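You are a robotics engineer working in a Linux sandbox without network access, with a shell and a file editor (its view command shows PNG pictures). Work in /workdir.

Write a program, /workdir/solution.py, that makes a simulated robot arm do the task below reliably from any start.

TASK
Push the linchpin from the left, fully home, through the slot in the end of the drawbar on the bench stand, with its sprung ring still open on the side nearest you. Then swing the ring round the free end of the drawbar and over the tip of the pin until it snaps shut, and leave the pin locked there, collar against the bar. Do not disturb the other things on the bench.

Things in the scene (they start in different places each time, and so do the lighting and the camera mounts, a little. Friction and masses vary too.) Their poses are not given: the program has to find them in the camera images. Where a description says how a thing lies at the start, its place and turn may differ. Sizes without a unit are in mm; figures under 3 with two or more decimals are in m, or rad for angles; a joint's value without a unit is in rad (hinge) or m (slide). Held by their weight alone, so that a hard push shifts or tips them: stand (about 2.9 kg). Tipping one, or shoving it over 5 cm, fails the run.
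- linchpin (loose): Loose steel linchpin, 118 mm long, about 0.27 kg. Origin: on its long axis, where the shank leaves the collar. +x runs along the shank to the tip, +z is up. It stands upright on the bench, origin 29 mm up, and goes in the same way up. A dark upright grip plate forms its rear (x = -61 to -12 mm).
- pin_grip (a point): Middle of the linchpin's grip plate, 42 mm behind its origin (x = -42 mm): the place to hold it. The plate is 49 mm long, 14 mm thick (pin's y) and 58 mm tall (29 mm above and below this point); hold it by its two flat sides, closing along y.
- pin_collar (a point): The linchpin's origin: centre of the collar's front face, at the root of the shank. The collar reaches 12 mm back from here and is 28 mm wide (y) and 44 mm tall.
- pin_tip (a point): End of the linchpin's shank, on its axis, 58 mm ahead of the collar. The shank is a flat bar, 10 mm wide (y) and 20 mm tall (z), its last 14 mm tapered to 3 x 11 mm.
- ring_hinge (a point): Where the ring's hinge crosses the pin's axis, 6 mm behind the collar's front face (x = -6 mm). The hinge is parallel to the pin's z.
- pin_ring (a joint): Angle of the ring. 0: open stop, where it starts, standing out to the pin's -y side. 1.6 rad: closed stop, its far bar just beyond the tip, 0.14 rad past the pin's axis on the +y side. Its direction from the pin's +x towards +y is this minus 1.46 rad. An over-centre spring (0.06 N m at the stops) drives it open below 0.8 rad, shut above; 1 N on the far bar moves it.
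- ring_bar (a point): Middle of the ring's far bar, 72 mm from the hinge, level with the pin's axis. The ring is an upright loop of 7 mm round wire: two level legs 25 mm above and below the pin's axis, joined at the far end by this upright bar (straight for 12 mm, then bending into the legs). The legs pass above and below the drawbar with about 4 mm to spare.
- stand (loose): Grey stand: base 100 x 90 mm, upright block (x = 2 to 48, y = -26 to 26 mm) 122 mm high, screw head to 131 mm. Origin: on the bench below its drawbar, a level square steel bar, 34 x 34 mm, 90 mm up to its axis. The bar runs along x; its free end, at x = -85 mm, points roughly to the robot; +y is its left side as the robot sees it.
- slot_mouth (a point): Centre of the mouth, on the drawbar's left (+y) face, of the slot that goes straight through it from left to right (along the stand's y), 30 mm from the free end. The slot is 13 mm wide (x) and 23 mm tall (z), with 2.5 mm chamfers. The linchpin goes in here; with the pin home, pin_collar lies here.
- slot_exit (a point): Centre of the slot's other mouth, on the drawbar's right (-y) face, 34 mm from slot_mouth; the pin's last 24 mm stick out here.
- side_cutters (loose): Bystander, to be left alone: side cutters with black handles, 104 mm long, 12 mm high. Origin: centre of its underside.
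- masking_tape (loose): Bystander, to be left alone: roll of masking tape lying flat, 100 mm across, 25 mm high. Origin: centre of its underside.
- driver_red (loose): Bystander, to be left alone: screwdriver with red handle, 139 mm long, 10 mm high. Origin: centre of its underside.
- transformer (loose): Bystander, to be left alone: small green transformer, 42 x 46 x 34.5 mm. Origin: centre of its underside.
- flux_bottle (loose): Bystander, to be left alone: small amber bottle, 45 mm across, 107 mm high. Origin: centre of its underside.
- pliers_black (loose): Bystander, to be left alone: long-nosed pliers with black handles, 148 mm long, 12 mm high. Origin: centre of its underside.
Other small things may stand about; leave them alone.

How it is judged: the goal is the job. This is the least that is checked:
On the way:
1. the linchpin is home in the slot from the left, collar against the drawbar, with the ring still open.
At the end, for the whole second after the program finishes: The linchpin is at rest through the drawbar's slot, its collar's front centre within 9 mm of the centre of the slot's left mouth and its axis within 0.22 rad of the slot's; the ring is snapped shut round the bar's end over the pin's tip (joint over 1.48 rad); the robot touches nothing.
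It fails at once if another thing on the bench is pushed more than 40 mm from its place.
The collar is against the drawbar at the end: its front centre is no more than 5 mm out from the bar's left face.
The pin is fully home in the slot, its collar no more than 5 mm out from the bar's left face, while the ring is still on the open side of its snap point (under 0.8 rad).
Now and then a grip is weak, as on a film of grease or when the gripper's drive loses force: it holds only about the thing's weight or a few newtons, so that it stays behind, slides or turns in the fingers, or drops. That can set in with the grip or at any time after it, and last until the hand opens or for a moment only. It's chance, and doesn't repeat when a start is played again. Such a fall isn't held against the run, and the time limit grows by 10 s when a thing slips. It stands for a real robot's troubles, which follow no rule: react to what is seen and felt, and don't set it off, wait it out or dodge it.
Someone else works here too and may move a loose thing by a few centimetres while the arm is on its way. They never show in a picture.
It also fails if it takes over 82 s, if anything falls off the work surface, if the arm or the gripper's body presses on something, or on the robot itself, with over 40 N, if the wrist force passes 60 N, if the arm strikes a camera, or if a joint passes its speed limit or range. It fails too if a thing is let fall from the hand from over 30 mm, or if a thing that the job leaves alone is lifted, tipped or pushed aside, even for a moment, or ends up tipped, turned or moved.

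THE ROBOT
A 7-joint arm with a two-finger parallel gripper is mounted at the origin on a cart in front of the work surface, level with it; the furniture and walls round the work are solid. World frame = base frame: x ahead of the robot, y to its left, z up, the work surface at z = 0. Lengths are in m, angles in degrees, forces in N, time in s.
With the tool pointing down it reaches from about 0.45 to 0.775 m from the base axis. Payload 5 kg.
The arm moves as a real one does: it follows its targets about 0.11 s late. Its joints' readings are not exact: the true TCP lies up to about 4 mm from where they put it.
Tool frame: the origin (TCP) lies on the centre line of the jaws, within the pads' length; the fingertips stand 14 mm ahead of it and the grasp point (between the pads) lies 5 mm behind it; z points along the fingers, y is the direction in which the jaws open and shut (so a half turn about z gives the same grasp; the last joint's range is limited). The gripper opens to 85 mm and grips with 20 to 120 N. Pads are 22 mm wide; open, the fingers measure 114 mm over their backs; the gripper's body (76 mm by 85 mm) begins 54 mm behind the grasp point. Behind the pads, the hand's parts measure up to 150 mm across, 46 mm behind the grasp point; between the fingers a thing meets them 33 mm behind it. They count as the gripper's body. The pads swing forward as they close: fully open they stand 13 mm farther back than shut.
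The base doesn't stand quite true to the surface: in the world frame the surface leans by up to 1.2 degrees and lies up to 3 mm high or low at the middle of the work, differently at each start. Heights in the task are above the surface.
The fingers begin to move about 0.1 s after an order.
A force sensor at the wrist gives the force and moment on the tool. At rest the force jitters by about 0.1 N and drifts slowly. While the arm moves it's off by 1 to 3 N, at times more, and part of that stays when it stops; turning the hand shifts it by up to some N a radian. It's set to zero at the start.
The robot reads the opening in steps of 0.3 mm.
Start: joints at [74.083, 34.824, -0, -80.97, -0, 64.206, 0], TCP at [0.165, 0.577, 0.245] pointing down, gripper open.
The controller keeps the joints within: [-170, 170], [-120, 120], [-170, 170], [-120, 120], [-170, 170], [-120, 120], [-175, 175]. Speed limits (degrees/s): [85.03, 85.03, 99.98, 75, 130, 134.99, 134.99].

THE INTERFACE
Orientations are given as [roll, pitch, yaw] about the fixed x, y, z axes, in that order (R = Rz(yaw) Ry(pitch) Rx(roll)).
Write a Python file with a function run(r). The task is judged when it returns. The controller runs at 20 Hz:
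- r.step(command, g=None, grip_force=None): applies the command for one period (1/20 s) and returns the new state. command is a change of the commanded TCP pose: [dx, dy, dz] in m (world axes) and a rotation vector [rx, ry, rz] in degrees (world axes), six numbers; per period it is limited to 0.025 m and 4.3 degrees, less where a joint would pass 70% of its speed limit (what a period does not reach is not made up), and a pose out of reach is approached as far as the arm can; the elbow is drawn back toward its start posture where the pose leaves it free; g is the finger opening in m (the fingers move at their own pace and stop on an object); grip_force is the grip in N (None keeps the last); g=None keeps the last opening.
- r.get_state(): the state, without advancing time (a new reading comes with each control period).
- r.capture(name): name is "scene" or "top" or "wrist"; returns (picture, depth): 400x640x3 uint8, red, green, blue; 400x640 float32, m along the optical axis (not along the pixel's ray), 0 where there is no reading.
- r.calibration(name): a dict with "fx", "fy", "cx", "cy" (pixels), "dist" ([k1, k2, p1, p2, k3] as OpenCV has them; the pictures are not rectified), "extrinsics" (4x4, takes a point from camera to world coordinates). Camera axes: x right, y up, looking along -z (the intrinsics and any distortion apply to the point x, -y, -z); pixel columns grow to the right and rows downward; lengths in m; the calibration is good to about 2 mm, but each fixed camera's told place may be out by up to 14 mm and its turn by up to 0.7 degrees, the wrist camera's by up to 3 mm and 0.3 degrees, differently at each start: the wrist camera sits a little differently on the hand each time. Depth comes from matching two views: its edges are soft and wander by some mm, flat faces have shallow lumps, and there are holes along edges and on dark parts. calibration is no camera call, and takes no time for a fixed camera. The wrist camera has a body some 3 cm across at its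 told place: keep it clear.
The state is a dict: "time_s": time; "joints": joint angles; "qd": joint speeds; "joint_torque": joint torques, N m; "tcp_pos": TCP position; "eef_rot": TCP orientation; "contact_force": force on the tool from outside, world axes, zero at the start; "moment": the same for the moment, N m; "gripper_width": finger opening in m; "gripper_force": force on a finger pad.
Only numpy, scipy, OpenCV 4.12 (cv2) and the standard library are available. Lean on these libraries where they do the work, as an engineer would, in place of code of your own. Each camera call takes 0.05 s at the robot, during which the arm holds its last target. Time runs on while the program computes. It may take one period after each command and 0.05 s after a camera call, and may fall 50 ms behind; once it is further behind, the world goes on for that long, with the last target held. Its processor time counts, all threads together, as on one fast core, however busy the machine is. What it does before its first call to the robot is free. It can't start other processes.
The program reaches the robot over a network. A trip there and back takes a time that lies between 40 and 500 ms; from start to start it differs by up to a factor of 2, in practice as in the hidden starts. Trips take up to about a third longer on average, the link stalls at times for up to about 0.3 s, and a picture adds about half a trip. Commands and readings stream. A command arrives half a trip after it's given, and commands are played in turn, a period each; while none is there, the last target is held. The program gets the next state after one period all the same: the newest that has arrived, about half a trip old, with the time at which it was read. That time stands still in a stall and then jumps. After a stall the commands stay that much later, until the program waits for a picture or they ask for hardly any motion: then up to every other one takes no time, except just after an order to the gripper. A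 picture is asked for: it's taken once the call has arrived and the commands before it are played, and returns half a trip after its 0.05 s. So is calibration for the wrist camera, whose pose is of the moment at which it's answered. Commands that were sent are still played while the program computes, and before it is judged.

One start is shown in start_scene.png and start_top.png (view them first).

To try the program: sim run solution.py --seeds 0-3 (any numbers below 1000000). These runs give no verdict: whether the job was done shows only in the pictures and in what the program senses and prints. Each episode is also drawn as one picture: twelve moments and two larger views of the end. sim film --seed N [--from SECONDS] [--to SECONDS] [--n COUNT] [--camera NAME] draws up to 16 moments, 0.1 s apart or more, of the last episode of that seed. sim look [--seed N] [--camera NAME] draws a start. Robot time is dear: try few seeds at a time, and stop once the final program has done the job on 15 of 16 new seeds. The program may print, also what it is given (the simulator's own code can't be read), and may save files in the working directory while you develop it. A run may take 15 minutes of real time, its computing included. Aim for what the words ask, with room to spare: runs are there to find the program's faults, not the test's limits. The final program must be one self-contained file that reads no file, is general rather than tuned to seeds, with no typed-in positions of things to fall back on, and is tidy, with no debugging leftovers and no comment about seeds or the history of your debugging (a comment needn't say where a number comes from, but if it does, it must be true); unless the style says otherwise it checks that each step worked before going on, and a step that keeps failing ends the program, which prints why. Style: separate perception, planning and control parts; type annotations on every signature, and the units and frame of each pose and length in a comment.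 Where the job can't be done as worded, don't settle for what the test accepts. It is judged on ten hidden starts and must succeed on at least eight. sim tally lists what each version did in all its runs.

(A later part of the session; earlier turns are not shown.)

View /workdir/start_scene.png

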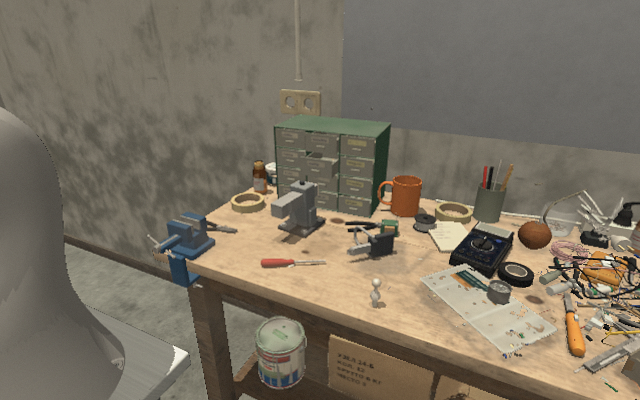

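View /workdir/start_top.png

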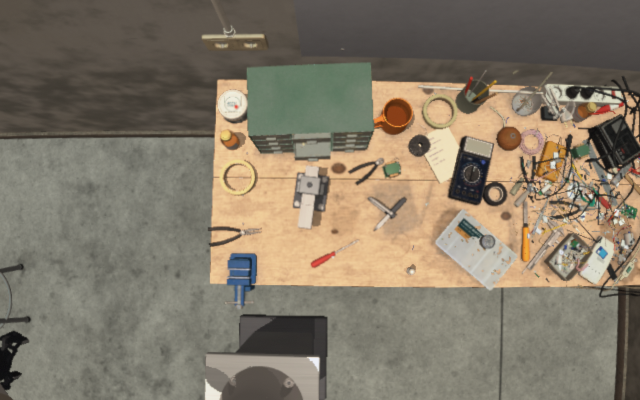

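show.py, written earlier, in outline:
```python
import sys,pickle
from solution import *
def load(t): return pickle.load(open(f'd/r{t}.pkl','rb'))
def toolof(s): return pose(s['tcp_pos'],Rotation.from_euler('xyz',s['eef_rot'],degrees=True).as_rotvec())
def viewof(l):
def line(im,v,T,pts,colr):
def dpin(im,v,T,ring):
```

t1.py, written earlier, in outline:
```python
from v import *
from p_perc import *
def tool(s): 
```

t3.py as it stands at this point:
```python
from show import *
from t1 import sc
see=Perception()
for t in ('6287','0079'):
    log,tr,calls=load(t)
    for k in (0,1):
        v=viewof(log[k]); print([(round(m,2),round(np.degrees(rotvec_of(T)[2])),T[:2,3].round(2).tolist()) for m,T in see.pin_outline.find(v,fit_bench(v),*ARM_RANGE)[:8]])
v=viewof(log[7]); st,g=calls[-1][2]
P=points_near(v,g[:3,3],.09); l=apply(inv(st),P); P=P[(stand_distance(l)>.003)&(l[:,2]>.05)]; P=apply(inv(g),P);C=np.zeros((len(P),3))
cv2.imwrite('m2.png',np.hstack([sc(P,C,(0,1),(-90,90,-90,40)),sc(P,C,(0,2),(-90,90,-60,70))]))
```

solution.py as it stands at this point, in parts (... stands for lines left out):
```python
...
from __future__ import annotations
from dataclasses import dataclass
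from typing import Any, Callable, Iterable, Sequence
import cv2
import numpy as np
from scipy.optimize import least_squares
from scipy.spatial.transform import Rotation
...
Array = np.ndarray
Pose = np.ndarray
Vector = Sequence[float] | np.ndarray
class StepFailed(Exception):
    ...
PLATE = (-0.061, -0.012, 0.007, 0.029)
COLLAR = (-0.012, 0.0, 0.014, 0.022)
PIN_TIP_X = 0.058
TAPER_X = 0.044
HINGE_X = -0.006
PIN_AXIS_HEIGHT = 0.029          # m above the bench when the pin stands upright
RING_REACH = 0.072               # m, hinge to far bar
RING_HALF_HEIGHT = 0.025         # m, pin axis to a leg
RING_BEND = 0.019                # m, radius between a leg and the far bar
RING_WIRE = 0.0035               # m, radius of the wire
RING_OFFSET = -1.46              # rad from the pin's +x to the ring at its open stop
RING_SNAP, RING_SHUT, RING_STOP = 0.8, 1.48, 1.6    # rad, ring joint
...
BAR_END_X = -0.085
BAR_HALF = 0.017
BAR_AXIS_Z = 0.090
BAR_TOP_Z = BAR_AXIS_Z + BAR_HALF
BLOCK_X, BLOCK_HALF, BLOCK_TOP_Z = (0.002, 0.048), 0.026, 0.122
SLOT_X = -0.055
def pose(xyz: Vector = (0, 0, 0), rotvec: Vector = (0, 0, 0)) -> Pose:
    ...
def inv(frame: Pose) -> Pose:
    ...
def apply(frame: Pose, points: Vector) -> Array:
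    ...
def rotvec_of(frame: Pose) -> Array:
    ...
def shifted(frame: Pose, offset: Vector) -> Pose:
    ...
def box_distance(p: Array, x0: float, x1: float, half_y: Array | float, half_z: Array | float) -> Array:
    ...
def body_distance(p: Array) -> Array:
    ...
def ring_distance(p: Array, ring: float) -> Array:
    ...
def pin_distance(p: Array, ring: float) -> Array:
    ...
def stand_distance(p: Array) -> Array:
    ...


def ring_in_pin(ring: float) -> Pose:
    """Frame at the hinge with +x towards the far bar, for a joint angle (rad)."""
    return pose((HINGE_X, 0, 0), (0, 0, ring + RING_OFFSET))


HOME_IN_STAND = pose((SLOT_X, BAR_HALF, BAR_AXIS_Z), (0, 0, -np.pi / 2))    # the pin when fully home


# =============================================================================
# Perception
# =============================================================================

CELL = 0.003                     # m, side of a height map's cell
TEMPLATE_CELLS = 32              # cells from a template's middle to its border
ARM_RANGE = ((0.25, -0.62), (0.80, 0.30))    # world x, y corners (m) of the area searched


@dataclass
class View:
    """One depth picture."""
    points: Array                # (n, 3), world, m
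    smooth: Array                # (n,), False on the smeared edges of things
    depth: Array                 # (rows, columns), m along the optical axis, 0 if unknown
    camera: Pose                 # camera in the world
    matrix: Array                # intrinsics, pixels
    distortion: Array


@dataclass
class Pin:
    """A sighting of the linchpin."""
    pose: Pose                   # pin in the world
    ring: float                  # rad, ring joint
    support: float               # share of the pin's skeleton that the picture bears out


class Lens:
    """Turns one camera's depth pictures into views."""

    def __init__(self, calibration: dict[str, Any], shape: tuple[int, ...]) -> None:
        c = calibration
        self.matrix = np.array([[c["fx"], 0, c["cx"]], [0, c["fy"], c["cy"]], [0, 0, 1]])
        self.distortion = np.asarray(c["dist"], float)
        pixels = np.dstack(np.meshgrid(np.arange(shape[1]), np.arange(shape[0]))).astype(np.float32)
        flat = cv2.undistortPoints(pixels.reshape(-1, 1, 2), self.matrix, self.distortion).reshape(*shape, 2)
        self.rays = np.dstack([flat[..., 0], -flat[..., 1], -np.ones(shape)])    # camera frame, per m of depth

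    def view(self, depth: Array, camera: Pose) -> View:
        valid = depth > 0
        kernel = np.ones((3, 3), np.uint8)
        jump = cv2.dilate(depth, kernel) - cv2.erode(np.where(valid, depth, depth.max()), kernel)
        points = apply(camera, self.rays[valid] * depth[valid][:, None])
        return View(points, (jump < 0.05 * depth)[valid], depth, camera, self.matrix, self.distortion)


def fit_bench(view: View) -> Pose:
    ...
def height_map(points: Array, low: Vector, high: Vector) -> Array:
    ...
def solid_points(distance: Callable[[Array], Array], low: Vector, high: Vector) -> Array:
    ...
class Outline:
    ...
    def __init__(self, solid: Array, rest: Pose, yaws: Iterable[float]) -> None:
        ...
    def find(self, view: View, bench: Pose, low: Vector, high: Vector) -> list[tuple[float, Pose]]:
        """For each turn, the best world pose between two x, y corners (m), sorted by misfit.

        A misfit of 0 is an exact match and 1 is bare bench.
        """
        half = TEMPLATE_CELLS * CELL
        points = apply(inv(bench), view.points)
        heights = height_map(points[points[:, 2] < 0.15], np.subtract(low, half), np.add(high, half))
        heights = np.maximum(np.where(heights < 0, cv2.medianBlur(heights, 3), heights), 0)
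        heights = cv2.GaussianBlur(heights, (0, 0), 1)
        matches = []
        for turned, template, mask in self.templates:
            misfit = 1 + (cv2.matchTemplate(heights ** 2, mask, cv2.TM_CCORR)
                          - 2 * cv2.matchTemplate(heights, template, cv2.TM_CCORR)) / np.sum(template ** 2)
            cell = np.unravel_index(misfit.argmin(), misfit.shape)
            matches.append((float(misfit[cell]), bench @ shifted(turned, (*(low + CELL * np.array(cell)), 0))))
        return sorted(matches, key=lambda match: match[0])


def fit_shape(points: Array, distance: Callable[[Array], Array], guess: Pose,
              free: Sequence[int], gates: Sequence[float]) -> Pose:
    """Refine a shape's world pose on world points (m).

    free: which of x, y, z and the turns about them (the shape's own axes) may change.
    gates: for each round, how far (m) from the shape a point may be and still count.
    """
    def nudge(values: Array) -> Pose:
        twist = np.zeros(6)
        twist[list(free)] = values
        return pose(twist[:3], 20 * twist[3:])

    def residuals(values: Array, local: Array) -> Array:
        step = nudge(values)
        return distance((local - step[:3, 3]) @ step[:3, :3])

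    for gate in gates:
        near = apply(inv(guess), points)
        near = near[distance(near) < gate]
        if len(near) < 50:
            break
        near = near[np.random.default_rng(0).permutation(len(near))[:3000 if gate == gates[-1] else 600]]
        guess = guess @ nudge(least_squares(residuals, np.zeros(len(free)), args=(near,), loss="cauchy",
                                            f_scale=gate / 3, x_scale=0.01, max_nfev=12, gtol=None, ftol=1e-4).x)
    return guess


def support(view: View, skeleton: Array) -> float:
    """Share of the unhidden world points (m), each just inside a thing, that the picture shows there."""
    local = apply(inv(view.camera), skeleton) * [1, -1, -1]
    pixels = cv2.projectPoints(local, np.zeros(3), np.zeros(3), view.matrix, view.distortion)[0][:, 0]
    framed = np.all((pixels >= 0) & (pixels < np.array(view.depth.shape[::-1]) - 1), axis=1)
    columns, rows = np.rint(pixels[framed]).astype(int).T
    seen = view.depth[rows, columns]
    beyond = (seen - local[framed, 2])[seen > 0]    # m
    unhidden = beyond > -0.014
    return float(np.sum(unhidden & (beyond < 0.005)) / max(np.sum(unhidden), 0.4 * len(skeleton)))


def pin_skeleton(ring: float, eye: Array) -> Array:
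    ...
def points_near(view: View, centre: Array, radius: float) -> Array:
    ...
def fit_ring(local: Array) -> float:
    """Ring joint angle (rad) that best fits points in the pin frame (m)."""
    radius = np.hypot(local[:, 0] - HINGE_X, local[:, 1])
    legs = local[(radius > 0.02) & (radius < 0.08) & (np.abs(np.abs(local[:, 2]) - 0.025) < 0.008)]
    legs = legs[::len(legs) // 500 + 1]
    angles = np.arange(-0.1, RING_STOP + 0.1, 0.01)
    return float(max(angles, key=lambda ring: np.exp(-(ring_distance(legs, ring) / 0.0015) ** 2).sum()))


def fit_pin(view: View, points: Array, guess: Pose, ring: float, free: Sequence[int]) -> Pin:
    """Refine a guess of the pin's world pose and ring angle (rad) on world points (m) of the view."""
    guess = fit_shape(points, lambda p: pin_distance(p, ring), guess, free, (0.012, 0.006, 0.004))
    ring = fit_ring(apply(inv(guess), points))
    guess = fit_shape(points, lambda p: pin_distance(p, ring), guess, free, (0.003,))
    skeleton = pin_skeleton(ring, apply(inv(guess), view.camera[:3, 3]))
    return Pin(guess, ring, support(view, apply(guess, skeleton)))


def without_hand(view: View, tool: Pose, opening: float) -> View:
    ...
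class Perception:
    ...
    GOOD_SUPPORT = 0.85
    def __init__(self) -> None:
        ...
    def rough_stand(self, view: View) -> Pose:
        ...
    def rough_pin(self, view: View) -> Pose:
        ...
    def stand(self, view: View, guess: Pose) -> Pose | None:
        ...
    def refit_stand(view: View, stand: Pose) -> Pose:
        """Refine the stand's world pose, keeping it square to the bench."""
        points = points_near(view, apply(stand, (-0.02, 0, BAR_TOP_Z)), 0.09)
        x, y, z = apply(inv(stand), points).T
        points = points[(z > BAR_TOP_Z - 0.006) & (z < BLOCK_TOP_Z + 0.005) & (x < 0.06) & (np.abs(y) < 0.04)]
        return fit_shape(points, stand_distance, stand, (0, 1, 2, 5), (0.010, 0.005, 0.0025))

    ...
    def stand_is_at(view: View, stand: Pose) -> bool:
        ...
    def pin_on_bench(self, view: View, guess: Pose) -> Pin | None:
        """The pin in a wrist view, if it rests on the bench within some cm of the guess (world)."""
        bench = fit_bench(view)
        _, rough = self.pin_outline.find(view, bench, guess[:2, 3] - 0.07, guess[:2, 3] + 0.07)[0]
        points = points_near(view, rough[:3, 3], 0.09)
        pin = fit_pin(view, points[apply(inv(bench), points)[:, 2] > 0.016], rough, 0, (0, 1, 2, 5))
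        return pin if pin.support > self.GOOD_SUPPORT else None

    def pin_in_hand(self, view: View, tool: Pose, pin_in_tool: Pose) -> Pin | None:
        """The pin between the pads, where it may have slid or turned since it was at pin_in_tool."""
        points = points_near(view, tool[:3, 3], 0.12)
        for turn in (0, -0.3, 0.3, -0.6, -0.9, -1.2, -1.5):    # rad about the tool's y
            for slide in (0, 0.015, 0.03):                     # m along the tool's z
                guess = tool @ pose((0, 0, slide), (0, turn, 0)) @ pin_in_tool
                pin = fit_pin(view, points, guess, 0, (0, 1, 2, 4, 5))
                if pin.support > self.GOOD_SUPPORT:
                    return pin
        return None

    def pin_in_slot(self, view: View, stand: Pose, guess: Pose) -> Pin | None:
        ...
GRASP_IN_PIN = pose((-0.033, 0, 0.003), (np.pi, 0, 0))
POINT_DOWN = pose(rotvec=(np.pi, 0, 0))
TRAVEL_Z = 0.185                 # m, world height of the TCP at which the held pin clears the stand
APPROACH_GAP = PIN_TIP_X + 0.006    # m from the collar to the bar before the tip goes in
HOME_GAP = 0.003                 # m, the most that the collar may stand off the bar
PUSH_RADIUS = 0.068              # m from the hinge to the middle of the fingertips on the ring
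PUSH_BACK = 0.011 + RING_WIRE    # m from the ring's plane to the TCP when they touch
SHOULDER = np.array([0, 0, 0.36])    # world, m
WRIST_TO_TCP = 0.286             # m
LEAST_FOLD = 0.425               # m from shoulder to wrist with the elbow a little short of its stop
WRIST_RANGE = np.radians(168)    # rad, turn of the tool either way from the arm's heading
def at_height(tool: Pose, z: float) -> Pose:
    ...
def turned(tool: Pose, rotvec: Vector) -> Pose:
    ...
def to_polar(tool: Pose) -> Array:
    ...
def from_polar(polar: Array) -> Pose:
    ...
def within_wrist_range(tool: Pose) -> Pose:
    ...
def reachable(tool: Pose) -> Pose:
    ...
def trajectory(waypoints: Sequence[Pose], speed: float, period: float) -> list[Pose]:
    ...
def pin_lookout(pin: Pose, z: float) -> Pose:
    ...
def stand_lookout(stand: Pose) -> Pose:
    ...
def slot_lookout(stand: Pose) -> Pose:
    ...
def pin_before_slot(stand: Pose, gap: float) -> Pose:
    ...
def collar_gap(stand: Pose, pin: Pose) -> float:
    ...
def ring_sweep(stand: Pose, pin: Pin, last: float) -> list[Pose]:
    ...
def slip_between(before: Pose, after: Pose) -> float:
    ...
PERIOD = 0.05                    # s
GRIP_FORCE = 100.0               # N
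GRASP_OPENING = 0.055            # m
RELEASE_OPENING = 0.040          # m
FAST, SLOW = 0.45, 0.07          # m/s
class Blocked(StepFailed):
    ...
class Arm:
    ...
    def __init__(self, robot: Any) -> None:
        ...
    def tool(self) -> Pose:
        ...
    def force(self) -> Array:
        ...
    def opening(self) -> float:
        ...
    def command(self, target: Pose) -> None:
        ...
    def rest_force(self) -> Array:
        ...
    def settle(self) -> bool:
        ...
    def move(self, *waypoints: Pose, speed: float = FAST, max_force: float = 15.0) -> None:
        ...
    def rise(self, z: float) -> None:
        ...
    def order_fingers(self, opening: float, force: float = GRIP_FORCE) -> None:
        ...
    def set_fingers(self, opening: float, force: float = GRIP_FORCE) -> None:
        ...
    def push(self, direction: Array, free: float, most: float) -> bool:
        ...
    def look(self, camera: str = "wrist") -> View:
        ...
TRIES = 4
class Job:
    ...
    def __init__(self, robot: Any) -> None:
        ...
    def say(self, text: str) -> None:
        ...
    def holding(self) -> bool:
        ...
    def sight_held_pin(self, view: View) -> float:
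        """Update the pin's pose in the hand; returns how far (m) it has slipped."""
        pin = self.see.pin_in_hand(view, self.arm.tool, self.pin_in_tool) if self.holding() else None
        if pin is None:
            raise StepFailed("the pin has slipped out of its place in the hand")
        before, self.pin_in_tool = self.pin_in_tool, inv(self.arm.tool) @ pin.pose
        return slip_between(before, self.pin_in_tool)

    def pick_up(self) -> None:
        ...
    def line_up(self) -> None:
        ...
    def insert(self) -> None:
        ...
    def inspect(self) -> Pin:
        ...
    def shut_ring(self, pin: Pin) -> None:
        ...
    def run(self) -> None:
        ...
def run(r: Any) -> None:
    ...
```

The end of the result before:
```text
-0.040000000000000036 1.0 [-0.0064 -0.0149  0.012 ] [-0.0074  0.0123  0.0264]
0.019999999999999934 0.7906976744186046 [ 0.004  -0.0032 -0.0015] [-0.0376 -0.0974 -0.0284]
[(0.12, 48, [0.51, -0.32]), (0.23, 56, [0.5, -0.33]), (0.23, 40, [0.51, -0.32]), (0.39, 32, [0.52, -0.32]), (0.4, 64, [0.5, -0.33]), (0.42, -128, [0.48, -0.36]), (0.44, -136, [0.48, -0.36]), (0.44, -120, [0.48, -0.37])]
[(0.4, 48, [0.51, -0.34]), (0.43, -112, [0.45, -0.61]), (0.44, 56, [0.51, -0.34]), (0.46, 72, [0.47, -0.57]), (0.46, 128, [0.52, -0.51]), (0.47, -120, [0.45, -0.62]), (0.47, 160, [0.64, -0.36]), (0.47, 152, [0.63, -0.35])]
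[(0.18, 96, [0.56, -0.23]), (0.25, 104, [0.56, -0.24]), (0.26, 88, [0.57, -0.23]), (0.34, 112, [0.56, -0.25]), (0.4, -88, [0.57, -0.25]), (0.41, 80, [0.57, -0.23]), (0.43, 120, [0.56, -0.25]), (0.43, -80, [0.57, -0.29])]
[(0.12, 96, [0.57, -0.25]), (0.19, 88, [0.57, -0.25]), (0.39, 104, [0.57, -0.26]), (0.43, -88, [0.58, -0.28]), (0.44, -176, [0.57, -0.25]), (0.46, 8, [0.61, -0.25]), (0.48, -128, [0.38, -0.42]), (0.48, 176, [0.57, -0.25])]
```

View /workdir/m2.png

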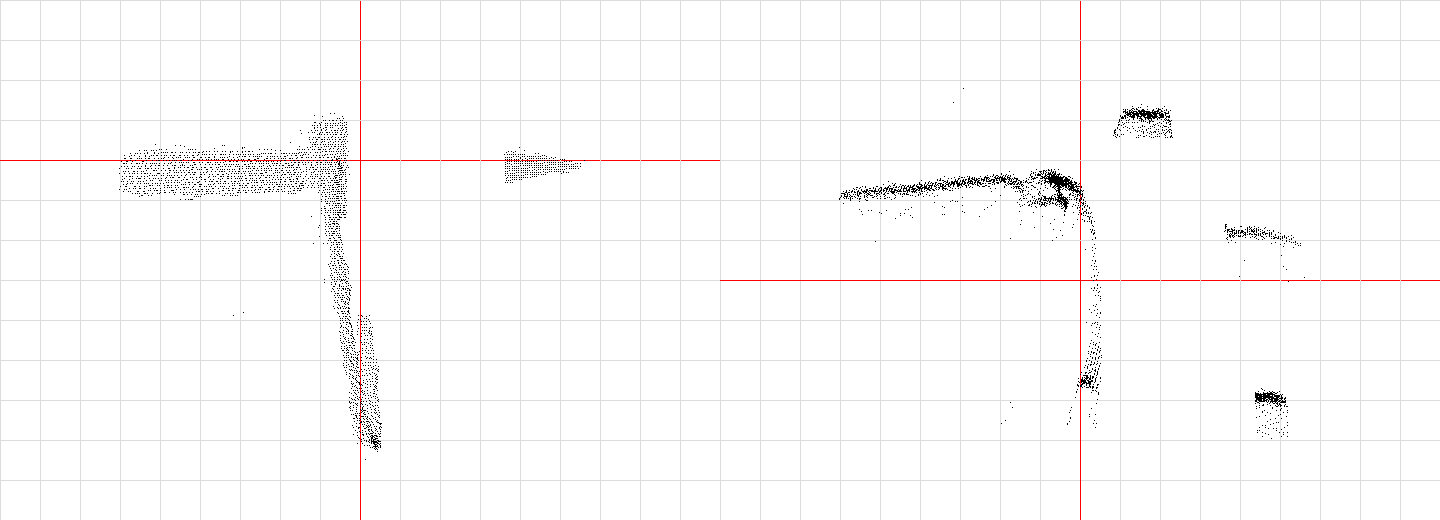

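```bash
cd /workdir; cat > t3.py <<'E'
from show import *
from t1 import sc
import solution
see=Perception()
for t in ('6287','0079'):
    log,tr,calls=load(t)
    for l in log:
        b=fit_bench(viewof(l)); print(t,np.degrees(rotvec_of(b)),apply(b,(.5,-.2,0))[2]*1e3)
ls=solution.least_squares
def f(*a,**k):
    o=ls(*a,**k); print(o.nfev,o.status,o.x*1e3,np.sqrt(2*o.cost/len(o.fun))*1e3,len(o.fun)); return o
solution.least_squares=f
v=viewof(log[7]); st,g=calls[-1][2]
see.GOOD_SUPPORT=0
p=see.pin_in_slot(v,st,g); print(inv(st@HOME_IN_STAND)@g)
P=points_near(v,g[:3,3],.09); l=apply(inv(st),P); P=P[(stand_distance(l)>.003)&(l[:,2]>.05)]; P=apply(inv(p.pose),P);C=np.where((pin_distance(P,p.ring)>.001)[:,None],[0,0,255],[0,0,0])
a=np.hstack([sc(P,C,(0,1),(-90,90,-90,40)),sc(P,C,(0,2),(-90,90,-60,70))])
log,tr,calls=load('6287'); v=viewof(log[1]); p=see.pin_on_bench(v,calls[-1][2][0]);P=apply(inv(p.pose),points_near(v,p.pose[:3,3],.09));C=np.where((pin_distance(P,p.ring)>.001)[:,None],[0,0,255],[0,0,0]);m=P[:,2]>-.015
b=np.hstack([sc(P[m],C[m],(0,1),(-90,90,-90,40)),sc(P,C,(0,2),(-90,90,-60,70))])
cv2.imwrite('m2.png',np.vstack([a,b]))
E
python3 t3.py
```

View /workdir/m2.png

```text
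6287 [0.496  0.8096 0.    ] -7.624189619334393
6287 [-0.3107  0.9541  0.    ] 2.8874957003186696
0079 [ 0.9642 -0.784   0.    ] 6.17072021076928
0079 [ 0.6359 -0.4572  0.    ] -0.8259925839333285
0079 [ 0.6241 -0.4562  0.    ] -0.8680358023417933
0079 [ 0.6287 -0.4383  0.    ] -0.8663887161739388
0079 [ 0.756 -0.085  0.   ] -0.3706261544906802
0079 [ 0.711  -0.0845  0.    ] 0.13311167334480611
0079 [ 0.6549 -0.0523  0.    ] -0.008177319734614056
0079 [ 0.6944 -0.054   0.    ] -0.26571612380582393
11 2 [ 3.5466 -3.2162 -1.5997 -1.6074 -4.8283 -1.0488] 1.0853926695206169 600
6 2 [ 0.1972  0.1228  0.0652 -0.437  -0.0665 -0.2193] 0.8915210856413561 600
4 2 [ 0.1612 -0.0342 -0.0456  0.1031  0.0286 -0.0022] 0.8310193799116943 3000
5 2 [ 0.135  -0.0544  0.015   0.0439 -0.0007 -0.1379] 0.7532502736047678 3000
[[ 0.9998  0.0186 -0.0004  0.0008]
 [-0.0186  0.9998  0.0065  0.0004]
 [ 0.0005 -0.0065  1.     -0.0001]
 [ 0.      0.      0.      1.    ]]
9 2 [ 6.728   2.5494 -0.534  -6.5124] 0.8654404314246251 600
7 2 [ 0.1058 -0.2131  0.069   0.7002] 0.7878089005796454 600
12 0 [-0.2271  0.0044 -0.0266 -0.3205] 0.7221200432876345 2183
7 2 [0.0694 0.3206 0.0404 0.478 ] 0.6525638138182075 2180
```

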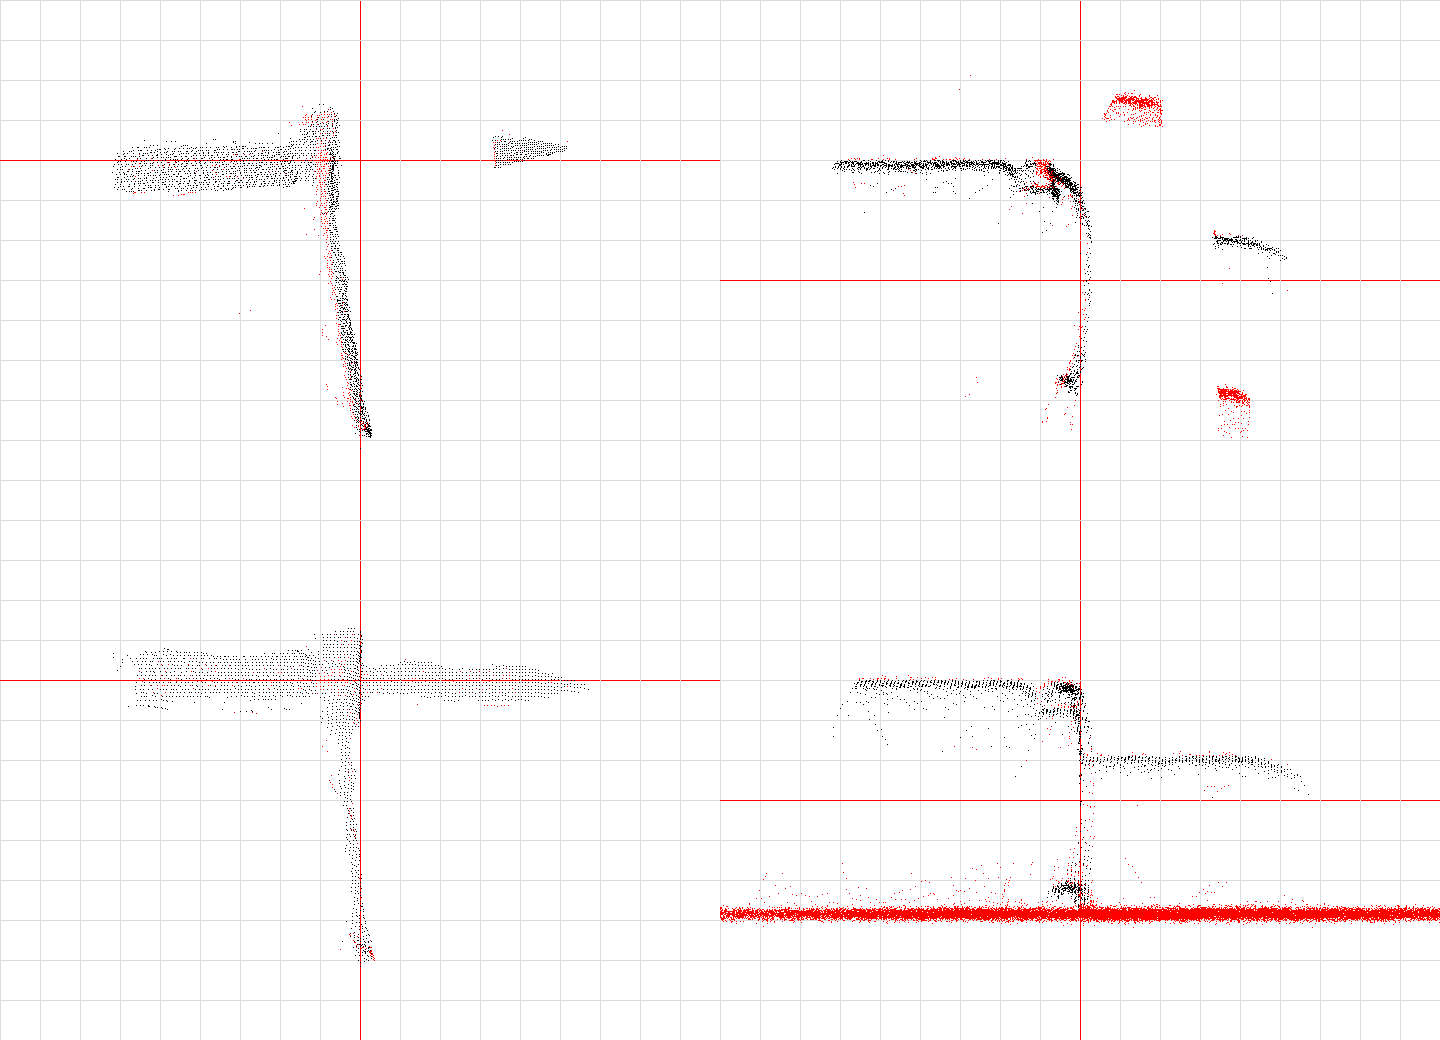

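```bash
cd /workdir; python3 - <<'E'
s=open('solution.py').read()
a=s.index('def fit_shape'); b=s.index('def support')
s=s[:a]+'''def fit_faces(points: Array, faces: Sequence[Face], guess: Pose, free: Sequence[int], gates: Sequence[float]) -> Pose:
    """Refine a thing's world pose so that world points (m) lie on its faces, centred between their edges.

    free: which of x, y, z and the turns about them (the thing's own axes) may change.
    gates: for each round, how far (m) from a face a point may be and still count.
    """
    to_face = np.array([inv(face.pose) for face in faces])
    halves = np.array([(face.half_x, face.half_y, 0) for face in faces])
    cores = np.maximum(halves - 0.002, 0)    # points beyond a face's core pull it their way

    def nudge(values: Array) -> Pose:
        twist = np.zeros(6)
        twist[list(free)] = values
        return pose(twist[:3], twist[3:])

    def residuals(values: Array, local: Array, frames: Array, core: Array) -> Array:
        on_face = np.einsum("nij,nj->ni", frames[:, :3, :3], apply(nudge(values), local)) + frames[:, :3, 3]
        return 1000 * np.r_[(on_face - np.clip(on_face, -core, core)).ravel(), 0.01 * values]

    points = points[np.random.default_rng(0).permutation(len(points))]
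    for gate in gates:
        local = apply(inv(guess), points[:1000 if gate > 0.003 else 4000])
        on_faces = local @ to_face[:, :3, :3].transpose(0, 2, 1) + to_face[:, None, :3, 3]
        distances = np.linalg.norm(np.maximum(np.abs(on_faces) - halves[:, None], 0), axis=2)
        near = distances.min(axis=0) < gate
        if np.sum(near) < 30:
            break
        owner = distances.argmin(axis=0)[near]
        result = least_squares(residuals, np.zeros(len(free)), args=(local[near], to_face[owner], cores[owner]),
                               max_nfev=5, ftol=1e-3)
        guess = guess @ inv(nudge(result.x))
    return guess


'''+s[b:]
s=s.replace('''HOME_IN_STAND = pose(''','''@dataclass
class Face:
    """A flat rectangle of a thing's surface."""
    pose: Pose                   # its middle in the thing's frame, z along its normal
    half_x: float                # m
    half_y: float                # m


def level_face(x0: float, x1: float, half_y: float, z: float) -> Face:
    """Face from x0 to x1 at height z, centred on y = 0; m in the thing's frame."""
    return Face(pose(((x0 + x1) / 2, 0, z)), (x1 - x0) / 2, half_y)


def pin_faces(ring: float) -> list[Face]:
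    """The faces of the pin that show from its +z side, for a ring angle (rad)."""
    return [level_face(*PLATE), level_face(*COLLAR), level_face(0, TAPER_X, 0.005, 0.010),
            Face(pose((0.051, 0, 0.0078), (0, 0.31, 0)), 0.0073, 0.0035),
            Face(ring_in_pin(ring) @ pose((0.027, 0, 0.0275)), 0.031, 0.0025)]


STAND_FACES = [level_face(BAR_END_X, BLOCK_X[0], BAR_HALF, BAR_TOP_Z), level_face(*BLOCK_X, BLOCK_HALF, BLOCK_TOP_Z)]
HOME_IN_STAND = pose(''')
s=s.replace("guess = fit_shape(points, lambda p: pin_distance(p, ring), guess, free, (0.012, 0.006, 0.004))","guess = fit_faces(points, pin_faces(ring), guess, free, (0.012, 0.008, 0.005, 0.004))")
s=s.replace("guess = fit_shape(points, lambda p: pin_distance(p, ring), guess, free, (0.003,))","guess = fit_faces(points, pin_faces(ring), guess, free, (0.003, 0.0025))")
s=s.replace("fit_shape(points, stand_distance, stand,","fit_faces(points, STAND_FACES, stand,")
s=s.replace("points = apply(inv(bench), view.points)\n","points = apply(inv(bench), view.points[view.smooth])\n")
s=s.replace("angles = np.arange(-0.1, RING_STOP + 0.1, 0.01)","angles = np.arange(0, RING_STOP + 0.01, 0.02)")
open('solution.py','w').write(s)
E
cat > replay.py <<'E'
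from show import *
import time
see=Perception(); see.GOOD_SUPPORT=.5
for t in sys.argv[1:]:
    log,tr,calls=load(t); new=[]
    for n,k,args,o,dt in calls:
        v=viewof(log[k]); t0=time.process_time(); o=getattr(see,n)(v,*args); dt=time.process_time()-t0
        if isinstance(o,Pin):
            T=inv(args[0]@HOME_IN_STAND)@o.pose if n=='pin_in_slot' else GRASP_IN_PIN@inv(args[0])@o.pose if n=='pin_in_hand' else o.pose
            print(k,n,round(dt,2),(T[:3,3]*1e3).round(1),np.degrees(rotvec_of(T)).round(1),round(o.ring,2),round(o.support,2))
        elif isinstance(o,np.ndarray): print(k,n,round(dt,2),(apply(o,(SLOT_X,0,.09))*1e3).round(1),np.degrees(rotvec_of(o)).round(1))
        else: print(k,n,o)
E
python3 replay.py 6287 0079
```

```text
0 rough_stand 0.39 [503.4 -53.2  83.6] [ 0.6  0.8 12. ]
0 rough_pin 0.47 [ 472.8 -364.9  110.3] [ 0.8  0.6 48. ]
1 pin_on_bench 0.54 [ 515.4 -338.    31.9] [ 0.1  1.  47.7] 0.04 1.0
0 rough_stand 0.24 [551.9 -55.1  99.3] [  1.   -0.7 -12. ]
0 rough_pin 0.45 [ 569.1 -289.7  124.6] [ 0.1 -1.4 96. ]
1 pin_on_bench 0.47 [ 572.5 -247.6   27.8] [ 0.1 -0.9 92.8] 0.04 1.0
2 pin_on_bench 0.49 [ 572.4 -247.3   27.9] [ 0.1 -0.9 94.1] 0.0 1.0
3 pin_in_hand 0.16 [ 1.  -0.1 -0.2] [0.  0.2 0.2] 0.0 1.0
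4 pin_in_hand 0.13 [ 0.8 -0.2 -0.1] [0.  0.2 0. ] 0.0 1.0
4 refit_stand 0.11 [537.6 -57.6  91.3] [  0.8  -0.  -12.1]
4 stand 0.29 [537.6 -57.6  91.3] [  0.8  -0.  -12.1]
5 pin_in_hand 0.17 [ 1.1 -0.  -0.2] [-0.   0.3 -0.1] 0.0 1.0
5 stand_is_at True
6 refit_stand 0.1 [537.8 -57.8  91.4] [  0.8  -0.  -11.5]
6 pin_in_slot 0.29 [ 1.7 -1.1 -0.3] [-0.5  0.1 -1.7] 0.0 1.0
7 refit_stand 0.09 [537.2 -59.5  91.2] [  0.8  -0.  -11. ]
7 pin_in_slot 0.24 [ 1.2 -1.2 -1.9] [ 1.9 -5.7 -0.3] 0.0 1.0
```

```bash
cd /workdir; cat solution.py wrap.py > dev.py; sim run dev.py --seeds 5-10
```

```text
seed 5: ran (32.29 s, 0.86 s of it while the program computed)
  peaks (forces smoothed over 0.04 s; joint_speed as a share of its limit): {'wrist_N': 8.8, 'joint_speed': 0.49}
  printed:
     10.8 s  pin in hand
     21.0 s  pin in the slot, collar -0.6 mm off the bar
     23.2 s  collar -0.7 mm off the bar, ring at 0.00 rad
     30.8 s  collar -1.0 mm off the bar, ring at 1.60 rad
    log 0604
seed 6: ran (32.69 s, 0.97 s of it while the program computed)
  peaks (forces smoothed over 0.04 s; joint_speed as a share of its limit): {'wrist_N': 7.39, 'joint_speed': 0.52}
  printed:
     10.1 s  pin in hand
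     21.3 s  pin in the slot, collar -0.9 mm off the bar
     23.6 s  collar 0.9 mm off the bar, ring at 0.00 rad
     31.2 s  collar 0.7 mm off the bar, ring at 1.60 rad
    log 5475
seed 7: ran (31.21 s, 0.9 s of it while the program computed)
  peaks (forces smoothed over 0.04 s; joint_speed as a share of its limit): {'wrist_N': 26.42, 'joint_speed': 0.49}
  printed:
      9.7 s  pin in hand
     20.4 s  pin in the slot, collar -1.0 mm off the bar
     22.5 s  collar -0.4 mm off the bar, ring at 0.00 rad
     29.8 s  collar -0.4 mm off the bar, ring at 1.60 rad
    log 5457
seed 8: ran (30.14 s, 0.89 s of it while the program computed)
  peaks (forces smoothed over 0.04 s; joint_speed as a share of its limit): {'wrist_N': 7.58, 'joint_speed': 0.49}; upsets: ['linchpin was moved 16 mm at 3.5 s']
  printed:
      9.0 s  pin in hand
     19.4 s  pin in the slot, collar -1.0 mm off the bar
     21.4 s  collar -1.2 mm off the bar, ring at 0.00 rad
     28.7 s  collar -0.7 mm off the bar, ring at 1.60 rad
    log 9474
seed 9: ran (31.48 s, 0.78 s of it while the program computed)
  peaks (forces smoothed over 0.04 s; joint_speed as a share of its limit): {'wrist_N': 7.03, 'joint_speed': 0.49}; upsets: ['linchpin was moved 22 mm at 3.1 s']
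  printed:
      9.6 s  pin in hand
     19.9 s  pin in the slot, collar -0.9 mm off the bar
     22.1 s  collar -0.0 mm off the bar, ring at 0.00 rad
     30.0 s  collar -0.2 mm off the bar, ring at 1.60 rad
    log 4811
seed 10: ran (32.52 s, 0.88 s of it while the program computed)
  peaks (forces smoothed over 0.04 s; joint_speed as a share of its limit): {'wrist_N': 7.44, 'joint_speed': 0.52}
  printed:
     10.2 s  pin in hand
     20.9 s  pin in the slot, collar -1.2 mm off the bar
     23.0 s  collar -0.5 mm off the bar, ring at 0.00 rad
     31.1 s  collar -0.8 mm off the bar, ring at 1.58 rad
    log 8470
seed 5 drawn, picture: /workdir/pics/film_11_5.png
seed 6 drawn, picture: /workdir/pics/film_11_6.png
seed 7 drawn, picture: /workdir/pics/film_11_7.png
seed 8 drawn, picture: /workdir/pics/film_11_8.png
seed 9 drawn, picture: /workdir/pics/film_11_9.png
seed 10 drawn, picture: /workdir/pics/film_11_10.png
6 run
```

View /workdir/pics/film_11_7.png

```bash
cd /workdir; cat > ft.py <<'E'
from show import *
for t in sys.argv[2:]:
    log,tr,calls=load(t); print(t)
    last=-1
    for s in tr:
        if np.linalg.norm(s['contact_force'])>float(sys.argv[1]) and s['time_s']>last+.09: last=s['time_s']; print(round(s['time_s'],2),(s['tcp_pos']*1e3).round(1),s['contact_force'].round(1),round(s['gripper_force']),round(s['gripper_width']*1e3,1))
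E
python3 ft.py 5.5 5457 0604; python3 show.py 5457:7,8 5475:7,8
```

View /workdir/m.png

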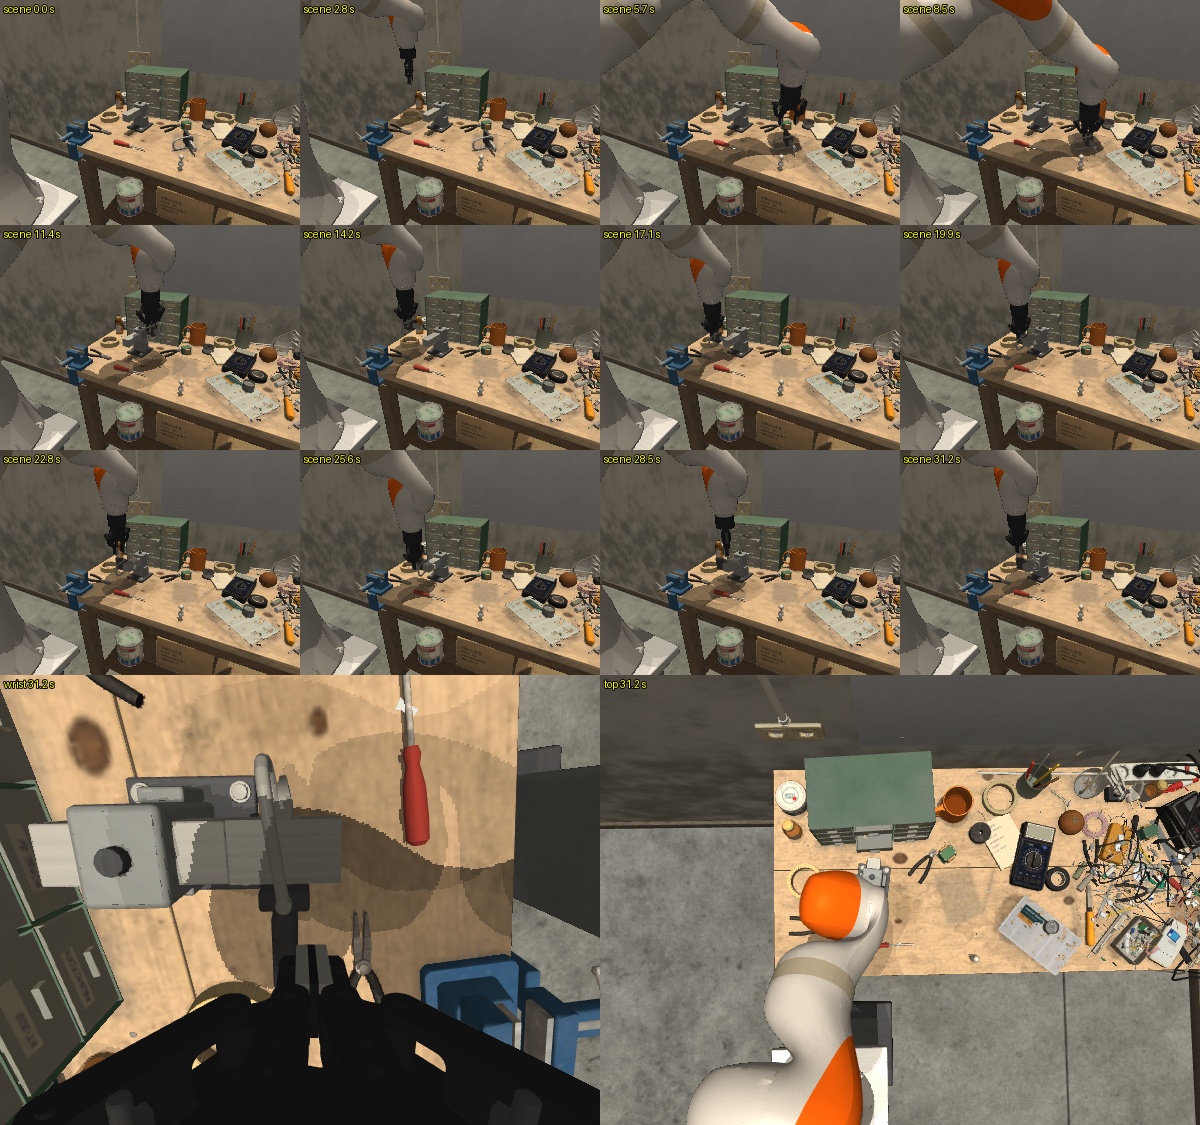

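```text
5457
1.47 [388.7 477.7 232.4] [ 8.  -4.8 -0. ] 0 55.1
1.57 [399.3 470.  231.7] [-6.1  2.6  0.7] 0 55.1
2.98 [651.5 -16.1 203.2] [-6.5 -0.6  5.1] 0 55.1
3.17 [649.3 -99.2 199.2] [-5.9  3.7  3.5] 3 55.1
3.85 [ 566.4 -363.8  185.8] [-4.1 -4.7  0.7] 0 55.1
8.33 [ 552.1 -381.4   31.7] [-3.3 -0.8 15.2] 53 13.5
11.75 [ 544.1 -177.   160. ] [-0.8 -6.9 -2.8] 97 12.9
0604
9.2 [ 403.7 -296.1   27.3] [-1.3 -1.3  6.3] 97 12.9
9.45 [ 403.7 -296.    27.3] [-1.2 -1.6  7. ] 97 12.9
9.54 [ 403.7 -296.1   27.3] [-1.1 -1.5  7. ] 97 12.9
9.65 [ 403.7 -296.1   27.3] [-1.1 -1.6  7. ] 97 12.9
11.9 [ 408.1 -289.4  146.6] [-1.9 -5.3 -0.8] 97 12.9
5457 7 22.5 refit_stand 0.02 [ 0.5868 -0.1275  0.0032]
5457 7 22.5 pin_in_slot 0.04 (0.0, 1.0)
5457 8 29.8 refit_stand 0.03 [ 0.587  -0.1279  0.0033]
5457 8 29.8 pin_in_slot 0.05 (1.6, 1.0)
5475 7 23.6 refit_stand 0.02 [ 0.5282 -0.1825  0.0056]
5475 7 23.6 pin_in_slot 0.04 (0.0, 1.0)
5475 8 31.2 refit_stand 0.02 [ 0.5284 -0.1825  0.0057]
5475 8 31.2 pin_in_slot 0.04 (1.6, 1.0)
```

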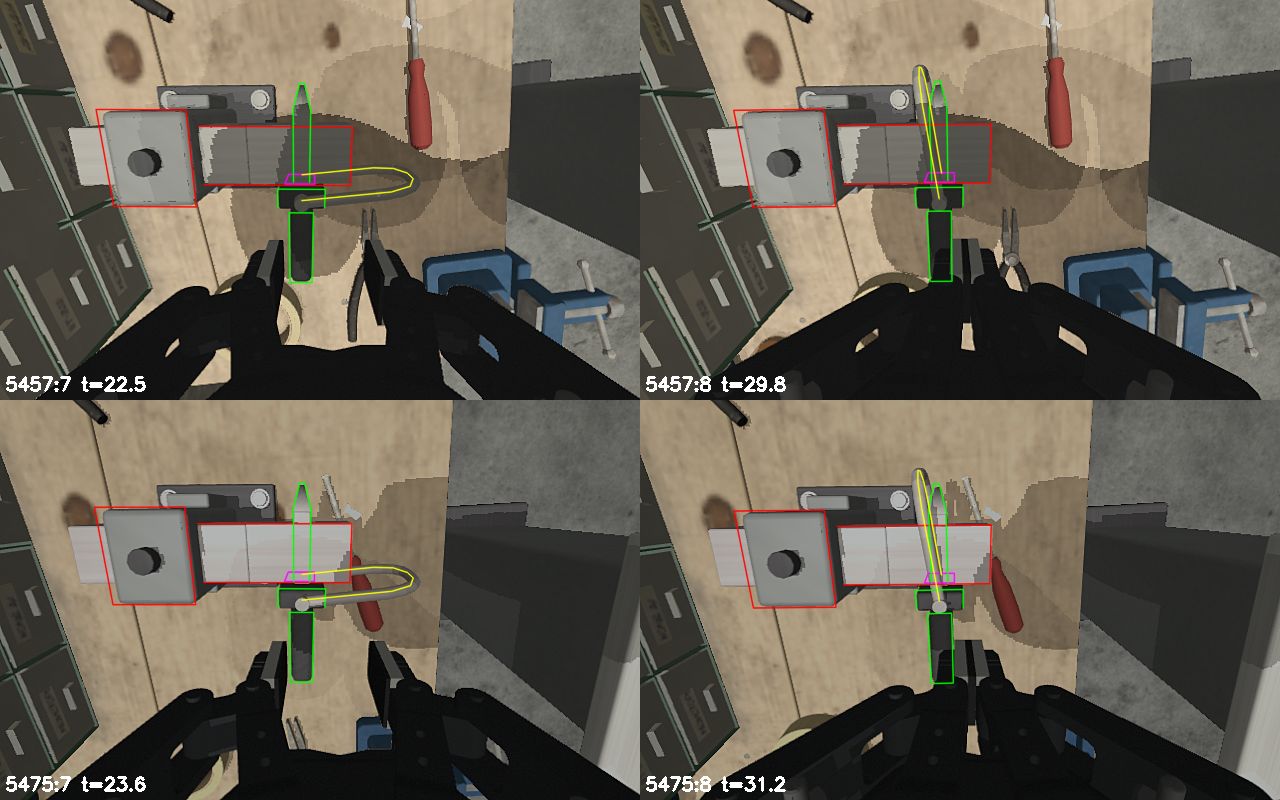

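```bash
cd /workdir; cat > inj0.py <<'E'

def _jr(self):
    self.pick_up(); arm=self.arm
    k=int(abs(REC.log[0][3]['extrinsics'][0,3])*1e8%1e4); n=[10,16,22,28][k%4]
    lookout=stand_lookout(self.stand)
    for i,t in enumerate(trajectory([arm.target,at_height(arm.target,lookout[2,3]),shifted(lookout,(-.015,0,0))],.2,PERIOD)):
        d=[*(t[:3,3]-arm.target[:3,3]),*np.degrees(rotvec_of(t@inv(arm.target)))]; arm.target=t
        arm.state=arm.robot.step(d,.0148 if i>=n else None)
    print('drop at',n); arm.settle(); arm.set_fingers(.085)
    arm.move(reachable(pose(((self.pin[0,3]+lookout[0,3])/2-.03,(self.pin[1,3]+lookout[1,3])/2,.22))@POINT_DOWN)); arm.look()
Job.run=_jr
E
cat solution.py wrap.py inj0.py > dev.py; sim run dev.py --seeds 11-16 | tee o.txt; python3 show.py $(grep ' log ' o.txt | awk '{print $2":4"}')
```

View /workdir/m.png

```text
seed 11: ran (17.24 s, 0.51 s of it while the program computed)
  peaks (forces smoothed over 0.04 s; joint_speed as a share of its limit): {'wrist_N': 6.48, 'joint_speed': 0.52}
  printed:
      8.9 s  pin in hand
    drop at 28
    log 6423
seed 12: ran (18.0 s, 0.5 s of it while the program computed)
  peaks (forces smoothed over 0.04 s; joint_speed as a share of its limit): {'wrist_N': 7.04, 'joint_speed': 0.56}
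  printed:
     10.2 s  pin in hand
    drop at 22
    log 6366
seed 13: ran (17.79 s, 0.53 s of it while the program computed)
  peaks (forces smoothed over 0.04 s; joint_speed as a share of its limit): {'wrist_N': 5.79, 'joint_speed': 0.54}; upsets: ['linchpin was moved 32 mm at 3.4 s']
  printed:
      9.7 s  pin in hand
    drop at 10
    log 7536
seed 14: ran (15.5 s, 0.49 s of it while the program computed)
  peaks (forces smoothed over 0.04 s; joint_speed as a share of its limit): {'wrist_N': 6.66, 'joint_speed': 0.52}
  printed:
      8.8 s  pin in hand
    drop at 28
    log 4635
seed 15: ran (17.57 s, 0.57 s of it while the program computed)
  peaks (forces smoothed over 0.04 s; joint_speed as a share of its limit): {'wrist_N': 6.21, 'joint_speed': 0.52}
  printed:
      9.6 s  pin in hand
    drop at 10
    log 0628
seed 16: ran (16.65 s, 0.41 s of it while the program computed)
  peaks (forces smoothed over 0.04 s; joint_speed as a share of its limit): {'wrist_N': 5.7, 'joint_speed': 0.55}; upsets: ['linchpin was moved 20 mm at 3.3 s']
  printed:
      9.2 s  pin in hand
    drop at 22
    log 1518
seed 11 drawn, picture: /workdir/pics/film_17_11.png
seed 12 drawn, picture: /workdir/pics/film_17_12.png
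seed 13 drawn, picture: /workdir/pics/film_17_13.png
seed 14 drawn, picture: /workdir/pics/film_17_14.png
seed 15 drawn, picture: /workdir/pics/film_17_15.png
seed 16 drawn, picture: /workdir/pics/film_17_16.png
6 run
```

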